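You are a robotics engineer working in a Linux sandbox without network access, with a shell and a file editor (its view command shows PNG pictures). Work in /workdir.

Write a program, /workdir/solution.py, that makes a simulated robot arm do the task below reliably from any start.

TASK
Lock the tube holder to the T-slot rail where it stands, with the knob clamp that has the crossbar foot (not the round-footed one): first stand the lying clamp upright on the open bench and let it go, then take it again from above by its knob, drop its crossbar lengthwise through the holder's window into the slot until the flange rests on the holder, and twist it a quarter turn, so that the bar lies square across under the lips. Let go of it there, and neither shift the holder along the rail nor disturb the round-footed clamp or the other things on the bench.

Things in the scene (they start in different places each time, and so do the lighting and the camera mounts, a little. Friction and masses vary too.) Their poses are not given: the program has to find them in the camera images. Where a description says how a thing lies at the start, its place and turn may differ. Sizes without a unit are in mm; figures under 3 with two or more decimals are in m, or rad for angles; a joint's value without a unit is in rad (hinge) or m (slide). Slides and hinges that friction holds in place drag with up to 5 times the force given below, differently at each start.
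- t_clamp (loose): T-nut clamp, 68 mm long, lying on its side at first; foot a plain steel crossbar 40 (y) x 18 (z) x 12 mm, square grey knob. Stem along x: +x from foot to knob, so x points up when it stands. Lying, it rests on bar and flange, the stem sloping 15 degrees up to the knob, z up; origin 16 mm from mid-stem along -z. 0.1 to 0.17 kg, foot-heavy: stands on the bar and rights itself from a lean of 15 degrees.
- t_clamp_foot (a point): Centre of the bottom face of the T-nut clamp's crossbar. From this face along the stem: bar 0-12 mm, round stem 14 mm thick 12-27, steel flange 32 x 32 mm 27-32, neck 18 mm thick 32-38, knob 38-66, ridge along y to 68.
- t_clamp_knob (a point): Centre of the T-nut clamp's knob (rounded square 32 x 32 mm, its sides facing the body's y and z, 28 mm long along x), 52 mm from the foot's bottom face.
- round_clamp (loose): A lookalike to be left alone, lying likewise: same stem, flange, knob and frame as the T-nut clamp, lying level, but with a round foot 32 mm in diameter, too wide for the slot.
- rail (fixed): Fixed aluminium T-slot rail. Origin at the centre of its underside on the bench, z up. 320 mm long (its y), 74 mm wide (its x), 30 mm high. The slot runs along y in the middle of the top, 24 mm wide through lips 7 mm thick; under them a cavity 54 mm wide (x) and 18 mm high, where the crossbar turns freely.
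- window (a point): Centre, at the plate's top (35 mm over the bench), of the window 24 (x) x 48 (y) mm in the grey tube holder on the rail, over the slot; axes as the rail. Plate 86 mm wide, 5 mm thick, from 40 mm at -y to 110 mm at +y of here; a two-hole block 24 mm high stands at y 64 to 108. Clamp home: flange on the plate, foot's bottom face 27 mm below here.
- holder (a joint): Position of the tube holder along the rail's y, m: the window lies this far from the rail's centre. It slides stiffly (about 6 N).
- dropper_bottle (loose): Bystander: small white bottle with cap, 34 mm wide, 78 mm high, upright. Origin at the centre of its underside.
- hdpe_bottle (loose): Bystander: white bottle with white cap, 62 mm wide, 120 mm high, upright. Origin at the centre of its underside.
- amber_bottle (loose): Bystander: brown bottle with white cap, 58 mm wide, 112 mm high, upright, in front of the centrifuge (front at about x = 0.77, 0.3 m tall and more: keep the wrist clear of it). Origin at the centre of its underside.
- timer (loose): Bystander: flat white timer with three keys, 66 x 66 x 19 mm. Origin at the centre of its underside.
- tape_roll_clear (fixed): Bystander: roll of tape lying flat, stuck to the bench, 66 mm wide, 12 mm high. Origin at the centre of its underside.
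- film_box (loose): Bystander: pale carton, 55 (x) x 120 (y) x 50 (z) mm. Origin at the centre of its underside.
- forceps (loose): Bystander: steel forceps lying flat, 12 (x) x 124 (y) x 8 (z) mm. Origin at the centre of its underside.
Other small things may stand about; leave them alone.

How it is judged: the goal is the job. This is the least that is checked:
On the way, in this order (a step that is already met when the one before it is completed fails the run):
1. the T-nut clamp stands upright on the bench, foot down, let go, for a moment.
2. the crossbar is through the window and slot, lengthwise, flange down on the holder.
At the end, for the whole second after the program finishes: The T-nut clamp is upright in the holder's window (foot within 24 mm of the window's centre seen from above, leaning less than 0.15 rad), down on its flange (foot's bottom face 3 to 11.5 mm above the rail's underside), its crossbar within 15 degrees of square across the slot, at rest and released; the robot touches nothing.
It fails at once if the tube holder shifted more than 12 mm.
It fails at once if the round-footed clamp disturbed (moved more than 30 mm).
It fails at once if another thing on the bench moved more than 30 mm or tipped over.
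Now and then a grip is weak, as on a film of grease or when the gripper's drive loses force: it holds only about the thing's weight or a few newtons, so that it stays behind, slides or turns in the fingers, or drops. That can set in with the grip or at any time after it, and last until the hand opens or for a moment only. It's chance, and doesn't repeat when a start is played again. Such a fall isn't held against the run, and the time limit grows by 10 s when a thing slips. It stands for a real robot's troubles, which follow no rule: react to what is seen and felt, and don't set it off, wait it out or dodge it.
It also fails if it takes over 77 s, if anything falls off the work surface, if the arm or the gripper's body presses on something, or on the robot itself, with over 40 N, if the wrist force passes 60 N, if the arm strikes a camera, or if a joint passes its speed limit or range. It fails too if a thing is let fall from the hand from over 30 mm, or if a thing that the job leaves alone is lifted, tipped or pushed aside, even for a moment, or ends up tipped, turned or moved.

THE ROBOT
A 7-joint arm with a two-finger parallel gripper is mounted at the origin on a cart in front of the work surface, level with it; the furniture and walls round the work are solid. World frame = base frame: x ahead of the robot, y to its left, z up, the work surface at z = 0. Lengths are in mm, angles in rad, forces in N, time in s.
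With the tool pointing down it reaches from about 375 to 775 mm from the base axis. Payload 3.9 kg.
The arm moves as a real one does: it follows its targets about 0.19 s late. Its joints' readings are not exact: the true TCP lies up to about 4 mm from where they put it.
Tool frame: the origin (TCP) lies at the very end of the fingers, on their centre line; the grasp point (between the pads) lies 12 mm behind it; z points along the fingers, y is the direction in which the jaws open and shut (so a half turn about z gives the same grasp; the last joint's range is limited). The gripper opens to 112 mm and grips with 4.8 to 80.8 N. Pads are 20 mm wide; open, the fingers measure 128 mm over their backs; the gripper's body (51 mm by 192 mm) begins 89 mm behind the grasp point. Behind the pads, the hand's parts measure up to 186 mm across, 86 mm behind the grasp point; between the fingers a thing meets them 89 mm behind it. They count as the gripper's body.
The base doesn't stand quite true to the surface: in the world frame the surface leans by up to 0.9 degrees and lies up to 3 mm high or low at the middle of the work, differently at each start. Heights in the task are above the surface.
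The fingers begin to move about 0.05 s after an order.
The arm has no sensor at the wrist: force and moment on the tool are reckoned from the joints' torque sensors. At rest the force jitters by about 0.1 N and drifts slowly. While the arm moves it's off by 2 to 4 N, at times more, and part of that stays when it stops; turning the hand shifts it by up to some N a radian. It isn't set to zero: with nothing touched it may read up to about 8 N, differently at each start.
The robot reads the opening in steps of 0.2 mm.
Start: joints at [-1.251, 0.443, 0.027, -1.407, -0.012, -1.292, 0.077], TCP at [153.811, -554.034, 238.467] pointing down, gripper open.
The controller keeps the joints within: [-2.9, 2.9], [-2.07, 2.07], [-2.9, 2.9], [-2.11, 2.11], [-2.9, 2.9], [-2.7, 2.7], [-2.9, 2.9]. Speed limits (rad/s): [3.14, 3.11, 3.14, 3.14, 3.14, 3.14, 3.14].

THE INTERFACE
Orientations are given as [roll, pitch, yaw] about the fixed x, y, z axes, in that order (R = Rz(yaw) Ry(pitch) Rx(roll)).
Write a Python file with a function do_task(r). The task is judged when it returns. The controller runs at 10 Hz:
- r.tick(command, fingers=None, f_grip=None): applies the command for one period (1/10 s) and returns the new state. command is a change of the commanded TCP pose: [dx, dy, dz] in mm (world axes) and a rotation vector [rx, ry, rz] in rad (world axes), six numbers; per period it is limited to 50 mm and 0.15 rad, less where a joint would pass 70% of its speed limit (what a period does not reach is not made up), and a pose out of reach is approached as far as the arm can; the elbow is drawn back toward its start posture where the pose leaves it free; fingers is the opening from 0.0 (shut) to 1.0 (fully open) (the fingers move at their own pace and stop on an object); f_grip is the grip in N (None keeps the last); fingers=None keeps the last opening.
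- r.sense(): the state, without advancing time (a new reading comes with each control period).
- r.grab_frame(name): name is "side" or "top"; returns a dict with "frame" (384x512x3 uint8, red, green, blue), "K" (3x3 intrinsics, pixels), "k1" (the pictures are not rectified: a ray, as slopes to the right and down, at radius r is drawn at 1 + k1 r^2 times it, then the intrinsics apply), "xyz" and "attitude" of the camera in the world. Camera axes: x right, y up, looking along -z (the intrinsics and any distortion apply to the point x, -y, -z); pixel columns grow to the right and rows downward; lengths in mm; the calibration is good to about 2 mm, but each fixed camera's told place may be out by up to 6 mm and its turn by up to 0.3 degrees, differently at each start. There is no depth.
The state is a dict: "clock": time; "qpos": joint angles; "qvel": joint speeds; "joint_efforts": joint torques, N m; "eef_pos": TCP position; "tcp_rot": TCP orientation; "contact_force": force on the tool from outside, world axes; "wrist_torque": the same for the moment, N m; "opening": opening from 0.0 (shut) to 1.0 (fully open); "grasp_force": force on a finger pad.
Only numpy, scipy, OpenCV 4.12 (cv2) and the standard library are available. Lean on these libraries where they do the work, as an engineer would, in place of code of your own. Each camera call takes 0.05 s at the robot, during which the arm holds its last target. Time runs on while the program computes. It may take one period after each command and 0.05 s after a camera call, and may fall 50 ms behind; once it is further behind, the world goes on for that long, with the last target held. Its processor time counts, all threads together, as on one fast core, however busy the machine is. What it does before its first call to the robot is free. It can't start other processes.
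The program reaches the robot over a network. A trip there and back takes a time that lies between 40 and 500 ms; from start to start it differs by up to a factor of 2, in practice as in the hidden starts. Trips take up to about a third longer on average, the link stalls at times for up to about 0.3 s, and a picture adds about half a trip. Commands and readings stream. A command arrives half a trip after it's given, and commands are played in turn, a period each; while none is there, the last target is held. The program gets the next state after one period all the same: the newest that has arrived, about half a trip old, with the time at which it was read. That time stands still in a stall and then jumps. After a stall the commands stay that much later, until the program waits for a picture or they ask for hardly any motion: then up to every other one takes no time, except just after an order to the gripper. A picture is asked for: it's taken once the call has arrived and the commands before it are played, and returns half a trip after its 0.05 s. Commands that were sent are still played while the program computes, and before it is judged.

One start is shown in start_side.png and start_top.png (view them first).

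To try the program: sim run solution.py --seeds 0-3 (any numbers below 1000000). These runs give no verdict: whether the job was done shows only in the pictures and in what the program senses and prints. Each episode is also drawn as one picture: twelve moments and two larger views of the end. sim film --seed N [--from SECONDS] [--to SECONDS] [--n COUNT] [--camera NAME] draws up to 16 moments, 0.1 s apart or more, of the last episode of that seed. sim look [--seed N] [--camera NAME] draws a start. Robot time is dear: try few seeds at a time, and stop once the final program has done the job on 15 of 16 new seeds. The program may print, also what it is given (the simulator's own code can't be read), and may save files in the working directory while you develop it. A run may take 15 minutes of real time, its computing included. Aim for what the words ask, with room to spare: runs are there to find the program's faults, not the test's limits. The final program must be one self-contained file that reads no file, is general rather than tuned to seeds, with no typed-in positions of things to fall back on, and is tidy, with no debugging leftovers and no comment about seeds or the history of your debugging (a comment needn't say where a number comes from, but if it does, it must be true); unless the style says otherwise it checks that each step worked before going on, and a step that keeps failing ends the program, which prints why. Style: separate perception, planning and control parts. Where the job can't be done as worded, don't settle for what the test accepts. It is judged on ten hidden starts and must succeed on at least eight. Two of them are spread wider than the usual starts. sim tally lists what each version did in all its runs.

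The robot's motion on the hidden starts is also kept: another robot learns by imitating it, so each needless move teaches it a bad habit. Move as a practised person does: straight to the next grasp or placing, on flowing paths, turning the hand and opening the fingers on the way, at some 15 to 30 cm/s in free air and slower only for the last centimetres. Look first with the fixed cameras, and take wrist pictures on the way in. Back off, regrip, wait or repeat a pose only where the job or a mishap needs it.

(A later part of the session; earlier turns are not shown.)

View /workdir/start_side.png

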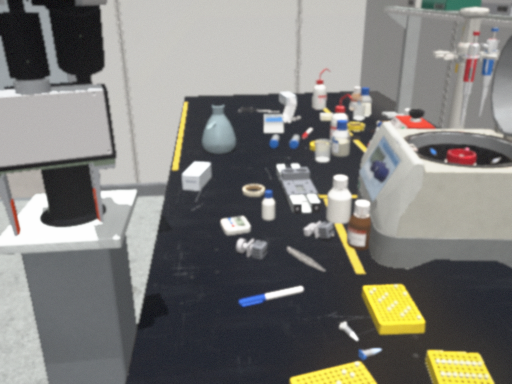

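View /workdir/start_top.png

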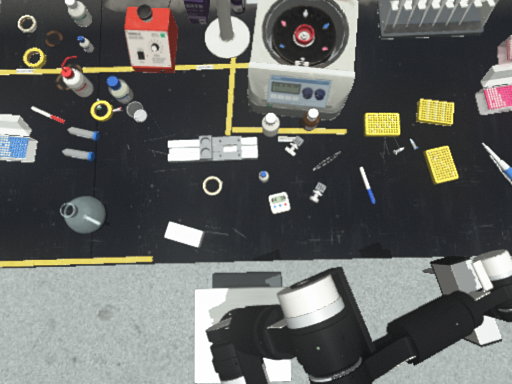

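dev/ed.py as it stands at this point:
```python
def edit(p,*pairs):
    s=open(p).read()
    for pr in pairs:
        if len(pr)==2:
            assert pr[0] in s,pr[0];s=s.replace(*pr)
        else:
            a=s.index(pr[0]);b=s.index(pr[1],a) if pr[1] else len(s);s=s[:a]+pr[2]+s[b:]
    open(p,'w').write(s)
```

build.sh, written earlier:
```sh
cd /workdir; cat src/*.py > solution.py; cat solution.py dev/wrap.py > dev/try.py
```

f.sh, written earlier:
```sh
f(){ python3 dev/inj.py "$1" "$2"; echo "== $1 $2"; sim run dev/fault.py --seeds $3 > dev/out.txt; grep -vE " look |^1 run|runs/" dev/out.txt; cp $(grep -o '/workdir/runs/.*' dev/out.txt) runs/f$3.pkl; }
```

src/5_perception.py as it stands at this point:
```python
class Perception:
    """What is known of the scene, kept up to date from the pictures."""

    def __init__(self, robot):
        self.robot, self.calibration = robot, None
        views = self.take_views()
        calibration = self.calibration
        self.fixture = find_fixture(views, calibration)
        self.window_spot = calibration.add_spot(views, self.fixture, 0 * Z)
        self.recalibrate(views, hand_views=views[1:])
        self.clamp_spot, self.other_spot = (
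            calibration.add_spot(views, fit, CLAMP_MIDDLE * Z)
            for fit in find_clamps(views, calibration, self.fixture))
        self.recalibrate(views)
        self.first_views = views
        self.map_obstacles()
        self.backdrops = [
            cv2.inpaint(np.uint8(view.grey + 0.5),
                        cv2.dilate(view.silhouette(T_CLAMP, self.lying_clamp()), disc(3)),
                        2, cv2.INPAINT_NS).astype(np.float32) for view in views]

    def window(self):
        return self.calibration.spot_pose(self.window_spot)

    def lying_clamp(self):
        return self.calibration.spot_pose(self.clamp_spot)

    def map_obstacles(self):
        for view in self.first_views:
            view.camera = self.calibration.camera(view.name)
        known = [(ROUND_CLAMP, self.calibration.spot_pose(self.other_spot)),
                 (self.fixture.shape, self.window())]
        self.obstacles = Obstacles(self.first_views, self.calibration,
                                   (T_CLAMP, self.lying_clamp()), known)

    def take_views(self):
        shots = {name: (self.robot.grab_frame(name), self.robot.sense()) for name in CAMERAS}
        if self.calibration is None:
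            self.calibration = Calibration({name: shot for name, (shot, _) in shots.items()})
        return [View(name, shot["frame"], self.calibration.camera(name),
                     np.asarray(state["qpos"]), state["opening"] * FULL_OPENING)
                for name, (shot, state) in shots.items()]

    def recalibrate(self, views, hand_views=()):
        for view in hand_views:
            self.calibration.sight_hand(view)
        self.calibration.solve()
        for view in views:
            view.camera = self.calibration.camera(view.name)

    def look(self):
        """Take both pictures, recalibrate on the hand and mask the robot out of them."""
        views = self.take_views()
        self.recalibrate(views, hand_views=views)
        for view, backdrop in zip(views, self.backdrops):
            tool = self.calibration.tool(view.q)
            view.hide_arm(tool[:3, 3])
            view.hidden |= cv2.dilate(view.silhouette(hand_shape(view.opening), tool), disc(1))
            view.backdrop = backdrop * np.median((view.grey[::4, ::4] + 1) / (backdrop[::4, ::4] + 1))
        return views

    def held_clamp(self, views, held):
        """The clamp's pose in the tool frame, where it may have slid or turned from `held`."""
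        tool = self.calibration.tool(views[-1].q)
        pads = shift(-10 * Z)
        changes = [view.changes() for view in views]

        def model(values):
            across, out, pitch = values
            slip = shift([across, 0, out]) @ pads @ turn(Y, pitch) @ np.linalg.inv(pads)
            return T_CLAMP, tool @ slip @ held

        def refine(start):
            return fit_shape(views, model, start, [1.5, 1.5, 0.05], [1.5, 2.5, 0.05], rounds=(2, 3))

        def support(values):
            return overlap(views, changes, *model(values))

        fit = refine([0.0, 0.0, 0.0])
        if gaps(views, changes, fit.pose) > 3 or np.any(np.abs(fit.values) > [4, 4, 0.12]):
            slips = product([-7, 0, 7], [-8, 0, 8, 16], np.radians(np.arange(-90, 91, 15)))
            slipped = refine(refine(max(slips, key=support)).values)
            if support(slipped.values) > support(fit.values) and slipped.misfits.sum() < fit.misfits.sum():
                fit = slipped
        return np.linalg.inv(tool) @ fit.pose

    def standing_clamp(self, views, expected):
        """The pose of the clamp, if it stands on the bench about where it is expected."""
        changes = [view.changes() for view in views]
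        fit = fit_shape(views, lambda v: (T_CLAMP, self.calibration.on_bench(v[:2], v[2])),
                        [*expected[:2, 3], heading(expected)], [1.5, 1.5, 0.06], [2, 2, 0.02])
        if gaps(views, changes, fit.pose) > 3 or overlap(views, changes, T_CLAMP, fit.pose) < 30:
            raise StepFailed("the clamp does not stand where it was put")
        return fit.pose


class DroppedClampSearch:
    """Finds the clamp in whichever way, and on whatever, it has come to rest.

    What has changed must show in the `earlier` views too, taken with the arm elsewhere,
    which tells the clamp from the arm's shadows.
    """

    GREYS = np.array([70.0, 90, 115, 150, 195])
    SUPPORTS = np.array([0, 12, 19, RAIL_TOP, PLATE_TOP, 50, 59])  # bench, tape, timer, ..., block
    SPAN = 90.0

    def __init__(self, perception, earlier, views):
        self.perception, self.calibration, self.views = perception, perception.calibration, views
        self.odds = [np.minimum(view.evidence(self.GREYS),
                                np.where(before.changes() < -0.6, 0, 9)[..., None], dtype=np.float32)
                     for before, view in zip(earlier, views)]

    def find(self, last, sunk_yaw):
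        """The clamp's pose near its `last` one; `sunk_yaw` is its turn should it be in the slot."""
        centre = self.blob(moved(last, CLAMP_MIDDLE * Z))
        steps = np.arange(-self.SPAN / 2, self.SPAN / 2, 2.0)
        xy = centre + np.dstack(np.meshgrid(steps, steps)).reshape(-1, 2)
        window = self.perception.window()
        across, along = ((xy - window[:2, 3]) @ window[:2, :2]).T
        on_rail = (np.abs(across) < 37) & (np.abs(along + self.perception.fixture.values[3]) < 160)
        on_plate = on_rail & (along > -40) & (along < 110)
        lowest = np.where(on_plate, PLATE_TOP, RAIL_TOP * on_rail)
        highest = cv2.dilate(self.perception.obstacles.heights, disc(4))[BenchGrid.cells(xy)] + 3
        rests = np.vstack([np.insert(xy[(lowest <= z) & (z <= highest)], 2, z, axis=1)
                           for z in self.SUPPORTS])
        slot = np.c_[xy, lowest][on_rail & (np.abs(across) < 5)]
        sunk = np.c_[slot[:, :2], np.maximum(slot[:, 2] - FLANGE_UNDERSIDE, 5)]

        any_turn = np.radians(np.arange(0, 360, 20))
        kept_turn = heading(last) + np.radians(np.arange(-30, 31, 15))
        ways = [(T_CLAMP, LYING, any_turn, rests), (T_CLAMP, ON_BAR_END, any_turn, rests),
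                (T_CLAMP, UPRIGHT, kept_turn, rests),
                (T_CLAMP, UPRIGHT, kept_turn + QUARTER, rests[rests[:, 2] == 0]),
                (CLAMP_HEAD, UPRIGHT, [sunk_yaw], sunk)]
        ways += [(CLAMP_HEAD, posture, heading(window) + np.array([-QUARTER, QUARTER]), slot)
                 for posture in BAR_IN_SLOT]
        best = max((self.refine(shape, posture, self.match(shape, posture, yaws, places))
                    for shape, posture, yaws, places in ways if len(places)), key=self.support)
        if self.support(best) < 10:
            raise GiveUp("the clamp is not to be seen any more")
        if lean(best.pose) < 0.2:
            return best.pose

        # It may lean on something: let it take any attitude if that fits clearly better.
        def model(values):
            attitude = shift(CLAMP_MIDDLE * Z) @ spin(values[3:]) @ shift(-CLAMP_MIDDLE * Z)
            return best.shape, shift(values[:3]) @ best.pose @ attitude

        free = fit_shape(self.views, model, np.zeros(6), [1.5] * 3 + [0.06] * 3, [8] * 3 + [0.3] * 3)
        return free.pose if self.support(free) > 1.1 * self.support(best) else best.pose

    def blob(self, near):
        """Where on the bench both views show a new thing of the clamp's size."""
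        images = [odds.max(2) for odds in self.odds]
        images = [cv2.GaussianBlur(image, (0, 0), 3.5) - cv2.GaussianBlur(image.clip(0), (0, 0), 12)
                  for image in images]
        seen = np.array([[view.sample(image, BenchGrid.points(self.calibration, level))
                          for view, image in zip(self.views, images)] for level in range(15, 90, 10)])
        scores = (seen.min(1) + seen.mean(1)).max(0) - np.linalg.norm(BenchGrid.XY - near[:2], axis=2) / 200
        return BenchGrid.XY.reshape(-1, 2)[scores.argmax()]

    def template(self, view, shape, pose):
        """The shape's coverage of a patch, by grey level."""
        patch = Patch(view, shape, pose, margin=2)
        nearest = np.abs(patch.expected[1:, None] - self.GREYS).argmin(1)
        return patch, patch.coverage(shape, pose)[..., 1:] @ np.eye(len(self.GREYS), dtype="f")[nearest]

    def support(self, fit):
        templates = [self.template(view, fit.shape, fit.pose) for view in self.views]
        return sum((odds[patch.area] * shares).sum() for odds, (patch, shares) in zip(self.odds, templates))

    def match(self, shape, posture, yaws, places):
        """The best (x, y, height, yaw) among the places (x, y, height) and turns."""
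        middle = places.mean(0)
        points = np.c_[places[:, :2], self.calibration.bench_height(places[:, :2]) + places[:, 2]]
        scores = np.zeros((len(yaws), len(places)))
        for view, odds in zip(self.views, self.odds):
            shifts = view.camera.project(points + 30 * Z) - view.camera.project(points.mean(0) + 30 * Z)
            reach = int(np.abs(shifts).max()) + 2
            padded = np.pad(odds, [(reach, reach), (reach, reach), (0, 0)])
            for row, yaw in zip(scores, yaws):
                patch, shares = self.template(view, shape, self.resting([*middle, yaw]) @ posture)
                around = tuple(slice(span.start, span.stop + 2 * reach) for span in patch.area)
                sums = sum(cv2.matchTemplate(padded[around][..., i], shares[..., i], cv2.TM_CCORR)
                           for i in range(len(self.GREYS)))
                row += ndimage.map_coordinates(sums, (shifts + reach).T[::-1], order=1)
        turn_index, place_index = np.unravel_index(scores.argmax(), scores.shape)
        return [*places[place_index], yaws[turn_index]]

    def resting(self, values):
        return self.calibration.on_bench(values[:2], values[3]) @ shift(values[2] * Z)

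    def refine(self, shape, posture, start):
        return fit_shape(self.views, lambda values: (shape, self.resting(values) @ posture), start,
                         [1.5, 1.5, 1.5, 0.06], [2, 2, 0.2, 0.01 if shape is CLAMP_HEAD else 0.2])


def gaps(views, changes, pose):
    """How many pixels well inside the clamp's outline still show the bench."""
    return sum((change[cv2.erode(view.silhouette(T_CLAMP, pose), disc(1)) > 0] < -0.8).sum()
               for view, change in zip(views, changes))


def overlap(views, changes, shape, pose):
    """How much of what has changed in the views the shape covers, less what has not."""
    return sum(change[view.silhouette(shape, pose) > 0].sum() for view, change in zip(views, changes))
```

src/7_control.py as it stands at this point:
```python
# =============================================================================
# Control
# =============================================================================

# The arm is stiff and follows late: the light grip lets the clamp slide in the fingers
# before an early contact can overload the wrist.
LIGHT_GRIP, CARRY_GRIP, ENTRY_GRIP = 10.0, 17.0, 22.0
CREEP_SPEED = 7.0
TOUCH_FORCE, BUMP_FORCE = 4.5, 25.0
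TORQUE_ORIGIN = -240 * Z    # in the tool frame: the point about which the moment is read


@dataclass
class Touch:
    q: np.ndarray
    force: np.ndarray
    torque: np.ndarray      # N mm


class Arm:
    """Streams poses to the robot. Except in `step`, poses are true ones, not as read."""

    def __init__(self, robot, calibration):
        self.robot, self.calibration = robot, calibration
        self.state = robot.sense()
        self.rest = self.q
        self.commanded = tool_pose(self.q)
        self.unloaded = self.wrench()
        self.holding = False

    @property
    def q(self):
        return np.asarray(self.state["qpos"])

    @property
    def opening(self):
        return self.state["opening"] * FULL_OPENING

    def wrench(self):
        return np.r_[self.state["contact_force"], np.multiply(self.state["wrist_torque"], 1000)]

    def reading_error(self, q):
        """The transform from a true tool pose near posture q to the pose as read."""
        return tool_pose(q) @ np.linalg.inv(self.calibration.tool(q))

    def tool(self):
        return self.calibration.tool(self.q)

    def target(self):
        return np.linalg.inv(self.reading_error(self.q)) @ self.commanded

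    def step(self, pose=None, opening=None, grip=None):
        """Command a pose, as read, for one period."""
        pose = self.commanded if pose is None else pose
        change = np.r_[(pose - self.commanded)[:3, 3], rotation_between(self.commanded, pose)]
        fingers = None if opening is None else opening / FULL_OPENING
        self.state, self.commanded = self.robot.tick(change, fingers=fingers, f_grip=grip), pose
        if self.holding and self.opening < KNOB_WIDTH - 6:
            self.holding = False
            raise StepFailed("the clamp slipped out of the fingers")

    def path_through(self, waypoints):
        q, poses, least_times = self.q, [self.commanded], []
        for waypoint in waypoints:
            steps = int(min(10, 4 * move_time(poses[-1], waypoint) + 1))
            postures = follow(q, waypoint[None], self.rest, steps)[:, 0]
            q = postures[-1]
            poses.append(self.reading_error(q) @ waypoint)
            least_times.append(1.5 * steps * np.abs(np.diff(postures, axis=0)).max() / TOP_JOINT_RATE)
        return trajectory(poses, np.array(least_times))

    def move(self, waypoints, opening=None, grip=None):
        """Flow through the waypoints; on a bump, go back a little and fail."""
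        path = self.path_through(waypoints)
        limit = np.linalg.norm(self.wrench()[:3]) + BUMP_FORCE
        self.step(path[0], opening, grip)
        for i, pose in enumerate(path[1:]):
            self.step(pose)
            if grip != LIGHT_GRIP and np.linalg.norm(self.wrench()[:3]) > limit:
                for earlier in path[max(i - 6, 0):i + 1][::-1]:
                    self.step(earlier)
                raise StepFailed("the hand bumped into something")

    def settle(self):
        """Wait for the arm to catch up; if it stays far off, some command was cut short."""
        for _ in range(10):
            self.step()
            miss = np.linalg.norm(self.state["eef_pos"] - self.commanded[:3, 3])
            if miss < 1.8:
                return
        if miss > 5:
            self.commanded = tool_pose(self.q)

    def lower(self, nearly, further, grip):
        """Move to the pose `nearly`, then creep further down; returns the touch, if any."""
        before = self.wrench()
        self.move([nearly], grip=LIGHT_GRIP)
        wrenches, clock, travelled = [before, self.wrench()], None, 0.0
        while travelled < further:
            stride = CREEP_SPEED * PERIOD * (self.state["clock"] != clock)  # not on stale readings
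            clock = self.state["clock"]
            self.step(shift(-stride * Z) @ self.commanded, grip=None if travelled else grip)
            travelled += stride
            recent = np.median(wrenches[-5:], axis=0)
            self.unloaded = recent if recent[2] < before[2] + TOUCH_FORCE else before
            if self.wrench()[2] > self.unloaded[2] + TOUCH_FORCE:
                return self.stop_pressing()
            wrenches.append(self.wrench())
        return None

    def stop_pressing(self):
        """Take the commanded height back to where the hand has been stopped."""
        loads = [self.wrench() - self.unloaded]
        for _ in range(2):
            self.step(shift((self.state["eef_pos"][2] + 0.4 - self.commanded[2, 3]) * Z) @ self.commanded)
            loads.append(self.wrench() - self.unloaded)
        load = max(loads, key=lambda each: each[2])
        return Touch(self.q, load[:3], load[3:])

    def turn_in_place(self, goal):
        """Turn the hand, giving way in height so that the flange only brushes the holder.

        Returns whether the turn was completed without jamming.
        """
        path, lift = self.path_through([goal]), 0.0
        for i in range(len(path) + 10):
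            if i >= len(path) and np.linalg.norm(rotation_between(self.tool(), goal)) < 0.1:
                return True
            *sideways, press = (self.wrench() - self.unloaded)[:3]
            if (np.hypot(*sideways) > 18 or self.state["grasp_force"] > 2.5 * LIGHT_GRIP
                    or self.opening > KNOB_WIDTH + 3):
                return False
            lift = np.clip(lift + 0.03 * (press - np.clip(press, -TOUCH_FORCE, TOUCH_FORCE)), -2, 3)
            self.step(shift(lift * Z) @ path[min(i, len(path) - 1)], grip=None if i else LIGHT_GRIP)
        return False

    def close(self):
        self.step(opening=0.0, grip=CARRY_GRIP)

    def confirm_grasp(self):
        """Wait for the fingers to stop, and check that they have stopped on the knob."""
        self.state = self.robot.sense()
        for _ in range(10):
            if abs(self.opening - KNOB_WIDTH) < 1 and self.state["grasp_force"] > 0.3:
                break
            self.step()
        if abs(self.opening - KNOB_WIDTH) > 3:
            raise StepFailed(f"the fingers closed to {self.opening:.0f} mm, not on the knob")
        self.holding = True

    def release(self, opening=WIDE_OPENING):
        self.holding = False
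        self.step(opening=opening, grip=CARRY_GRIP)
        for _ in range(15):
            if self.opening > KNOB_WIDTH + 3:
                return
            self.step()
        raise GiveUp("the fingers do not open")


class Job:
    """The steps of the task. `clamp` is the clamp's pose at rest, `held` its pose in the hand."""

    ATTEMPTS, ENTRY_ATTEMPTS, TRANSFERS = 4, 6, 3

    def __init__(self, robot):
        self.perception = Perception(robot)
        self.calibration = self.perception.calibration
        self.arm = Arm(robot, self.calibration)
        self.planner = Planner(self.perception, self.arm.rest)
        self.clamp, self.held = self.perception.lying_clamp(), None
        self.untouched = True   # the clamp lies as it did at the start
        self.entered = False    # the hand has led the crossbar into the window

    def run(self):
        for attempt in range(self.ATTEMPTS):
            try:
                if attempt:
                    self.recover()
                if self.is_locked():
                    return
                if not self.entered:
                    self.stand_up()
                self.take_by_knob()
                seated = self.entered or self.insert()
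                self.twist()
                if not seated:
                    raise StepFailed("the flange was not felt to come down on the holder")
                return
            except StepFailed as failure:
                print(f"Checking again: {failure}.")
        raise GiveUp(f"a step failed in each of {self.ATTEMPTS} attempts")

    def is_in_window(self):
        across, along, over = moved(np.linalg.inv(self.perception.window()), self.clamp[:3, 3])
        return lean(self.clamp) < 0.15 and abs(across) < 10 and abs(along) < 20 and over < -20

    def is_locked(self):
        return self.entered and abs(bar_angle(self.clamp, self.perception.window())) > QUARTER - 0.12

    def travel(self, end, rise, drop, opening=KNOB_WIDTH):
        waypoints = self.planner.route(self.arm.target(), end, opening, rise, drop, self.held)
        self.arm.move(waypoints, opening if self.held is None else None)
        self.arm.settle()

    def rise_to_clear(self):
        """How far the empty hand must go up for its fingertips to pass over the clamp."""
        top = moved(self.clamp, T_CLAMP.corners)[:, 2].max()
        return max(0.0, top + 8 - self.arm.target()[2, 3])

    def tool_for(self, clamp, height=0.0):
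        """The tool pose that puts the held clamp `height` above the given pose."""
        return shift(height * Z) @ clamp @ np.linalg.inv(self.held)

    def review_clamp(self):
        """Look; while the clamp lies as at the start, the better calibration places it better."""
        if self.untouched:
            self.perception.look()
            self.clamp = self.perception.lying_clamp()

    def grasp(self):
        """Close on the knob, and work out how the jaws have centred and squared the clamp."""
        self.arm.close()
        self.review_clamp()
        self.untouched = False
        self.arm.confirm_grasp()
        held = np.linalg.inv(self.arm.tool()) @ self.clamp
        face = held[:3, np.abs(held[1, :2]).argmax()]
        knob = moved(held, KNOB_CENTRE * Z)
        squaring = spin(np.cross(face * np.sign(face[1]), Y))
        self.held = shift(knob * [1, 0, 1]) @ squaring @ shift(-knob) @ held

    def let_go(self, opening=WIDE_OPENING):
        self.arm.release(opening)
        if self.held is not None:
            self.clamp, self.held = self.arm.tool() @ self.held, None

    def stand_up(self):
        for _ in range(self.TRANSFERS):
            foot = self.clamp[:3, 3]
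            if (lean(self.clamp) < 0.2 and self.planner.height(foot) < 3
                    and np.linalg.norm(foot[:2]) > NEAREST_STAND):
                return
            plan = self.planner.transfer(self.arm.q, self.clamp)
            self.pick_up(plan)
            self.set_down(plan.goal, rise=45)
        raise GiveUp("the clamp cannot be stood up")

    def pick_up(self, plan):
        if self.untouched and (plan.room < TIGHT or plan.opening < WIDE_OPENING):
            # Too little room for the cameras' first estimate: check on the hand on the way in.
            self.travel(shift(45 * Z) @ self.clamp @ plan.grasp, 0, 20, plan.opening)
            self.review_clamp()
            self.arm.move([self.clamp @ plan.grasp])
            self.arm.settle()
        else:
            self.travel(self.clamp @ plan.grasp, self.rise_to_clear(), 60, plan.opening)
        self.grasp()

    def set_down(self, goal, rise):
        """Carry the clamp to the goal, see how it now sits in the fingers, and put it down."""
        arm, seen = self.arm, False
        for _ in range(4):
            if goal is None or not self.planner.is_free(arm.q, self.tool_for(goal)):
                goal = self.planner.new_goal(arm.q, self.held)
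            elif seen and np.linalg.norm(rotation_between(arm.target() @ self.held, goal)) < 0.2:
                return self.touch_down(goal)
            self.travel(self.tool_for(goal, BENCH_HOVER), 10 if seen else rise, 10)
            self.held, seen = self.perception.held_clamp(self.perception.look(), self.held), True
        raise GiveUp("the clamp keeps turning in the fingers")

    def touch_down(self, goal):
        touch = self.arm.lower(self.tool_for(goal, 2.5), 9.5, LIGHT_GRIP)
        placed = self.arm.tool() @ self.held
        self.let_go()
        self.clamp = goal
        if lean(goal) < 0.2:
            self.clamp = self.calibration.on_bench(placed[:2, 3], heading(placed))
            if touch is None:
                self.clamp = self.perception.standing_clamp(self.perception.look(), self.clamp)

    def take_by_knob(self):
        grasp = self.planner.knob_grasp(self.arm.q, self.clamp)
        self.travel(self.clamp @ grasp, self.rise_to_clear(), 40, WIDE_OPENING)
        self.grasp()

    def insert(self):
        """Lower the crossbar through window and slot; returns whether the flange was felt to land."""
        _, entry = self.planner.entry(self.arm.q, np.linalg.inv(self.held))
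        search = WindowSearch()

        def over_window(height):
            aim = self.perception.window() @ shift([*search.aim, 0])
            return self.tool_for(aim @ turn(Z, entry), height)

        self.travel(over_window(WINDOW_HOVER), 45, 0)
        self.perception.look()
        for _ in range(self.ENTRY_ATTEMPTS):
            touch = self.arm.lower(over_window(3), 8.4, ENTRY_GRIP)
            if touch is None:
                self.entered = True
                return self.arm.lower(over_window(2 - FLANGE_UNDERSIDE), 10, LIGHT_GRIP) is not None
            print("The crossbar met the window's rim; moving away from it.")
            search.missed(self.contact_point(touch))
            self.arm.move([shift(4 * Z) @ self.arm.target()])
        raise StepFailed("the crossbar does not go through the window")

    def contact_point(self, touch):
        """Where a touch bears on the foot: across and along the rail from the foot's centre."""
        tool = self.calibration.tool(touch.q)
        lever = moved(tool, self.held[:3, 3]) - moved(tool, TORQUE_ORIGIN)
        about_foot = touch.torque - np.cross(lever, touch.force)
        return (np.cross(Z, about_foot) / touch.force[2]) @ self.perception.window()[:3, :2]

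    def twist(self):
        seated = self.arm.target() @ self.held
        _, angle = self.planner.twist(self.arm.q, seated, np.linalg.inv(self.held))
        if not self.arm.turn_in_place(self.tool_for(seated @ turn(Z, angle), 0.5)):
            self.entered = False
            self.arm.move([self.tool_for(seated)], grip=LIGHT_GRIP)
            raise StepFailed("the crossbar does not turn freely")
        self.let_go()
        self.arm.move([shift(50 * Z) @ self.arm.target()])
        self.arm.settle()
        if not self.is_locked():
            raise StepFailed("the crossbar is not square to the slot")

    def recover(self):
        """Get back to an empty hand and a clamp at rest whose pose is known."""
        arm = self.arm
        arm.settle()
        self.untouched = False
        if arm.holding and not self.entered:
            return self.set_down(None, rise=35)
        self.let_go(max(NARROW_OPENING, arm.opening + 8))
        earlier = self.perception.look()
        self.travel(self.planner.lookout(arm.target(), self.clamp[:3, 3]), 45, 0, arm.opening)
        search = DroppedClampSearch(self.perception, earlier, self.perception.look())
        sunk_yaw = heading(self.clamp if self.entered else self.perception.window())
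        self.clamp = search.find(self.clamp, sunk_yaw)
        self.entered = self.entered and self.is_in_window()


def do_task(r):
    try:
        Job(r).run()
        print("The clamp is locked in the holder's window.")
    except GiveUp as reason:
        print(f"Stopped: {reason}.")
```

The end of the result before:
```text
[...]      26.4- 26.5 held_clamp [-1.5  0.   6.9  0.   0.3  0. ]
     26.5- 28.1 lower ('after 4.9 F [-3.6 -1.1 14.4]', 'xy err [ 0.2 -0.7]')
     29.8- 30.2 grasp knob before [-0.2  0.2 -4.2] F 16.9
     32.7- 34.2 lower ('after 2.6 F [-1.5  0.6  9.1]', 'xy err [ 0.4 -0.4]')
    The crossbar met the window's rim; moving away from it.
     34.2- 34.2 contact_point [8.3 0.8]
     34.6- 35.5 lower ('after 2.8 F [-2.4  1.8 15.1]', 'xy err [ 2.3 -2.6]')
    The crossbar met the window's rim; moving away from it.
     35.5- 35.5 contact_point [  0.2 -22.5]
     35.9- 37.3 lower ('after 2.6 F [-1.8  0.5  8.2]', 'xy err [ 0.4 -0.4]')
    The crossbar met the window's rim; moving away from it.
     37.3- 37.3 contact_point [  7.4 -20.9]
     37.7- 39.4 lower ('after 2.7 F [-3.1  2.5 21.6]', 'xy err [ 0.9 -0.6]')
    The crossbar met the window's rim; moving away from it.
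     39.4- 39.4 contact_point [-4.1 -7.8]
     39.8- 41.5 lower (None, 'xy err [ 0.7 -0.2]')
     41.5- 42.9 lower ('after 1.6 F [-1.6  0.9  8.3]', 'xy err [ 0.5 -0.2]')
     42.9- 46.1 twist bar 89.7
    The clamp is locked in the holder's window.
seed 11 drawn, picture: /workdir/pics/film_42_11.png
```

```bash
cd /workdir; python3 - <<'E'
import sys;sys.path.insert(0,'dev')
from ed import edit
edit('src/5_perception.py',
("        best = max((self.refine","        if self.support(best) < 10",'''        fits = [self.refine(shape, posture, self.match(shape, posture, yaws, places))
                for shape, posture, yaws, places in ways if len(places)]
        # An upright clamp's own shadow lends false support to the leaning postures.
        best = max(fits, key=lambda fit: self.support(fit) * (1.2 if lean(fit.pose) < 0.2 else 1))
'''))
edit('src/7_control.py',
("10.0, 17.0, 22.0","10.0, 17.0, 20.0"),
("        self.entered = False    # the hand has led the crossbar into the window\n","        self.has_stood = False  # it has stood on the bench by itself\n        self.entered = False    # its crossbar has gone into the window\n"),
("    def is_in_window","    def is_locked",""),
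("            foot = self.clamp[:3, 3]\n","            plan = self",'''            foot, upright = self.clamp[:3, 3], lean(self.clamp) < 0.2
            self.has_stood |= upright and self.planner.height(foot) < 3
            if upright and self.has_stood and np.linalg.norm(foot[:2]) > NEAREST_STAND:
                return
'''),
("        self.entered = self.entered and self.is_in_window()\n",'''        across, along, over = moved(np.linalg.inv(window), self.clamp[:3, 3])
        in_slot = lean(self.clamp) < 0.2 and abs(across) < 9 and -33 < over < -20
        self.entered = in_slot and abs(along) < 20 and self.has_stood
        if in_slot:
            # Jaws closing over the slot's middle centre the bar, which frees it from the lips.
            self.clamp = shift(-across * window[:3, 0]) @ self.clamp
'''),
("        sunk_yaw = heading(self.clamp if self.entered else self.perception.window())\n        self.clamp = search.find(self.clamp, sunk_yaw)","        window = self.perception.window()\n        self.clamp = search.find(self.clamp, heading(self.clamp if self.entered else window))"),
("load = max(loads, key=lambda each: each[2])","load = max(loads[:2], key=lambda each: each[2])"))
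E
sh dev/build.sh; . dev/f.sh; f drop "'insert',24" 2; sim run dev/try.py --seeds 100-105 | grep -vE " look |drawn"
```

```text
== drop 'insert',24
seed 2: ran (28.62 s, 1.56 s of it while the program computed)
  peaks (forces smoothed over 0.04 s; joint_speed as a share of its limit): {'wrist_N': 22.04, 'joint_speed': 0.37}
  printed:
      1.2-  1.2 transfer clamp [ 555.5 -261.6    6.8] tilts [ 5.7 69.3] op 62 room 40 cost 6.1 goal [465.   10.    0.7] lean 0.0
      4.2-  4.6 grasp knob before [ 1.6  1.3 -6.9] F 16.8
      7.9-  7.9 held_clamp [ 1.8  0.   1.4 -0.   2.  -0. ]
      7.9-  9.4 lower ('after 3.3 F [1.6 0.2 8.5]', 'xy err [-0.  -0.7]')
     12.8- 13.2 grasp knob before [ 0.3 -0.6 -5.9] F 16.8
    Checking again: the clamp slipped out of the fingers.
     20.5- 20.8 find (array([ -0.2,  -1.2, -27.1]), 'bar -0', array([667.8, 137.2,  10.9]), 1, array([0., 0., 1.]))
     23.2- 23.6 grasp knob before [-0.1 -0.5 -6.6] F 16.9
     23.6- 26.9 twist bar 89.7
    The clamp is locked in the holder's window.
seed 2 drawn, picture: /workdir/pics/film_43_2.png
seed 100: ran (23.14 s, 1.21 s of it while the program computed)
  peaks (forces smoothed over 0.04 s; joint_speed as a share of its limit): {'wrist_N': 20.21, 'joint_speed': 0.38}
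  printed:
    /workdir/runs/241.653.pkl
      1.1-  1.2 transfer clamp [ 459.3 -192.7   10.7] tilts [45.2 30. ] op 62 room 40 cost 5.2 goal [690.  -20.    0.6] lean 0.0
      4.3-  4.8 grasp knob before [-3.1  0.3 -0.4] F 17.0
      8.1-  8.1 held_clamp [-0.4  0.  -0.2 -0.  -1.2  0. ]
      8.1-  9.6 lower ('after 5.0 F [-1.7  0.4  7.1]', 'xy err [-1. -1.]')
     12.5- 12.9 grasp knob before [-0.9 -0.8 -8.3] F 16.9
     15.5- 17.3 lower (None, 'xy err [-0.1  0. ]')
     17.3- 18.6 lower ('after 1.3 F [-2.  -0.4  7.3]', 'xy err [0.2 0. ]')
     18.6- 21.6 twist bar 89.5
    The clamp is locked in the holder's window.
seed 101: ran (24.97 s, 1.19 s of it while the program computed)
  peaks (forces smoothed over 0.04 s; joint_speed as a share of its limit): {'wrist_N': 18.81, 'joint_speed': 0.45}
  printed:
    /workdir/runs/222.073.pkl
      1.1-  1.2 transfer clamp [ 472.6 -199.3    9.1] tilts [45.6 29.7] op 62 room 40 cost 5.1 goal [ 465.  -215.     0.4] lean 0.0
      4.0-  4.5 grasp knob before [ 2.2  0.6 -5.9] F 16.7
      8.0-  8.0 held_clamp [-0.6 -0.   1.2 -0.  -0.7 -0. ]
      8.0-  9.7 lower ('after 4.4 F [-0.3  1.4  6.7]', 'xy err [-0.5 -0.2]')
     13.2- 13.8 grasp knob before [ 0.2 -0.3 -4.8] F 17.0
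     17.3- 19.0 lower (None, 'xy err [-0.1 -0. ]')
     19.0- 20.4 lower ('after 1.5 F [-3.7  0.4 13.6]', 'xy err [ 0.4 -0.1]')
     20.4- 23.4 twist bar 89.5
    The clamp is locked in the holder's window.
seed 102: ran (25.62 s, 1.18 s of it while the program computed)
  peaks (forces smoothed over 0.04 s; joint_speed as a share of its limit): {'wrist_N': 17.93, 'joint_speed': 0.47}
  printed:
    /workdir/runs/267.149.pkl
      1.1-  1.2 transfer clamp [ 435.  -249.9    5.5] tilts [25.6 49.6] op 62 room 38 cost 6.5 goal [645.   70.   -1.4] lean 0.0
      4.1-  4.5 grasp knob before [-1.6 -2.4 -6.7] F 16.9
      9.5-  9.5 held_clamp [-0.5  0.   1.1  0.   1.8 -0. ]
      9.5- 10.3 lower ('after 0.5 F [-0.4  0.6  6.3]', 'xy err [ 0.  -1.9]')
     14.2- 14.8 grasp knob before [ 0.1  0.  -4.6] F 17.0
     17.6- 19.4 lower (None, 'xy err [-0.2 -0.1]')
     19.4- 20.8 lower ('after 1.4 F [-2.4  0.9 14.6]', 'xy err [0.  0.1]')
     20.8- 24.0 twist bar 89.9
    The clamp is locked in the holder's window.
seed 103: ran (28.57 s, 1.56 s of it while the program computed)
  peaks (forces smoothed over 0.04 s; joint_speed as a share of its limit): {'wrist_N': 10.19, 'joint_speed': 0.43}
  printed:
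    /workdir/runs/238.244.pkl
      1.0-  1.1 transfer clamp [ 348.4 -225.8    4.9] tilts [35.5 39.5] op 62 room 40 cost 5.8 goal [ 465.  -215.    -2.9] lean 0.0
      3.7-  4.1 grasp knob before [  5.1   2.5 -10.6] F 16.7
      8.1-  8.1 held_clamp [-0.5 -0.   0.6 -0.   1.7 -0. ]
      8.1-  9.9 lower (None, 'xy err [ 0.1 -0.4]')
    Checking again: the clamp does not stand where it was put.
     13.5- 13.8 find (array([-154.5, -288.6,  -35.4]), 'bar 64', array([ 464.8, -214.2,   -2.3]), 1, array([-0.,  0.,  1.]))
     15.9- 16.3 grasp knob before [ 1.  -1.3 -4.7] F 16.8
     20.5- 22.3 lower (None, 'xy err [-0.2 -0.4]')
     22.3- 24.0 lower ('after 4.2 F [-1.7  1.2  8. ]', 'xy err [-0.4 -0.3]')
     24.0- 27.0 twist bar -89.5
    The clamp is locked in the holder's window.
seed 104: ran (26.12 s, 1.08 s of it while the program computed)
  peaks (forces smoothed over 0.04 s; joint_speed as a share of its limit): {'wrist_N': 20.2, 'joint_speed': 0.43}
  printed:
    /workdir/runs/246.425.pkl
      1.0-  1.1 transfer clamp [ 527.3 -197.8    7.6] tilts [ 1.6 77.1] op 62 room 36 cost 6.9 goal [ 390.  -260.    -1.4] lean 0.0
      4.4-  5.8 grasp knob before [-1.1 -5.4 -6.1] F 16.1
      9.2-  9.2 held_clamp [ 2.   0.   0.2  0.  -2.9 -0. ]
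      9.2- 10.8 lower ('after 3.2 F [ 1.7 -2.2  9.4]', 'xy err [1.3 0.3]')
     14.0- 14.4 grasp knob before [ 1.3 -0.5 -5.1] F 16.9
     18.0- 19.7 lower (None, 'xy err [-0. -0.]')
     19.7- 21.2 lower ('after 3.2 F [-2.   0.7 11. ]', 'xy err [0.1 0.2]')
     21.2- 24.5 twist bar 89.8
    The clamp is locked in the holder's window.
seed 105: ran (27.22 s, 1.15 s of it while the program computed)
  peaks (forces smoothed over 0.04 s; joint_speed as a share of its limit): {'wrist_N': 15.24, 'joint_speed': 0.43}
  printed:
    /workdir/runs/257.986.pkl
      1.1-  1.1 transfer clamp [ 602.1 -149.7    8. ] tilts [15.5 60. ] op 46 room 10 cost 11.8 goal [ 600.  -185.    -0.6] lean 0.0
      6.2-  6.6 grasp knob before [ 9.9  0.4 -7.4] F 16.9
     10.2- 10.2 held_clamp [ 0.4  0.  -0.1 -0.  -0.4  0. ]
     10.2- 11.1 lower ('after -1.3 F [ 0.  -2.6 10.3]', 'xy err [ 1.2 -0.4]')
     14.8- 15.4 grasp knob before [ 0.1  0.4 -4.4] F 16.9
     18.7- 20.4 lower (None, 'xy err [ 0.1 -0.4]')
     20.4- 21.9 lower ('after 2.4 F [-1.8  0.8 10.5]', 'xy err [ 0.6 -0.5]')
     21.9- 25.5 twist bar -89.9
    The clamp is locked in the holder's window.
6 run
```

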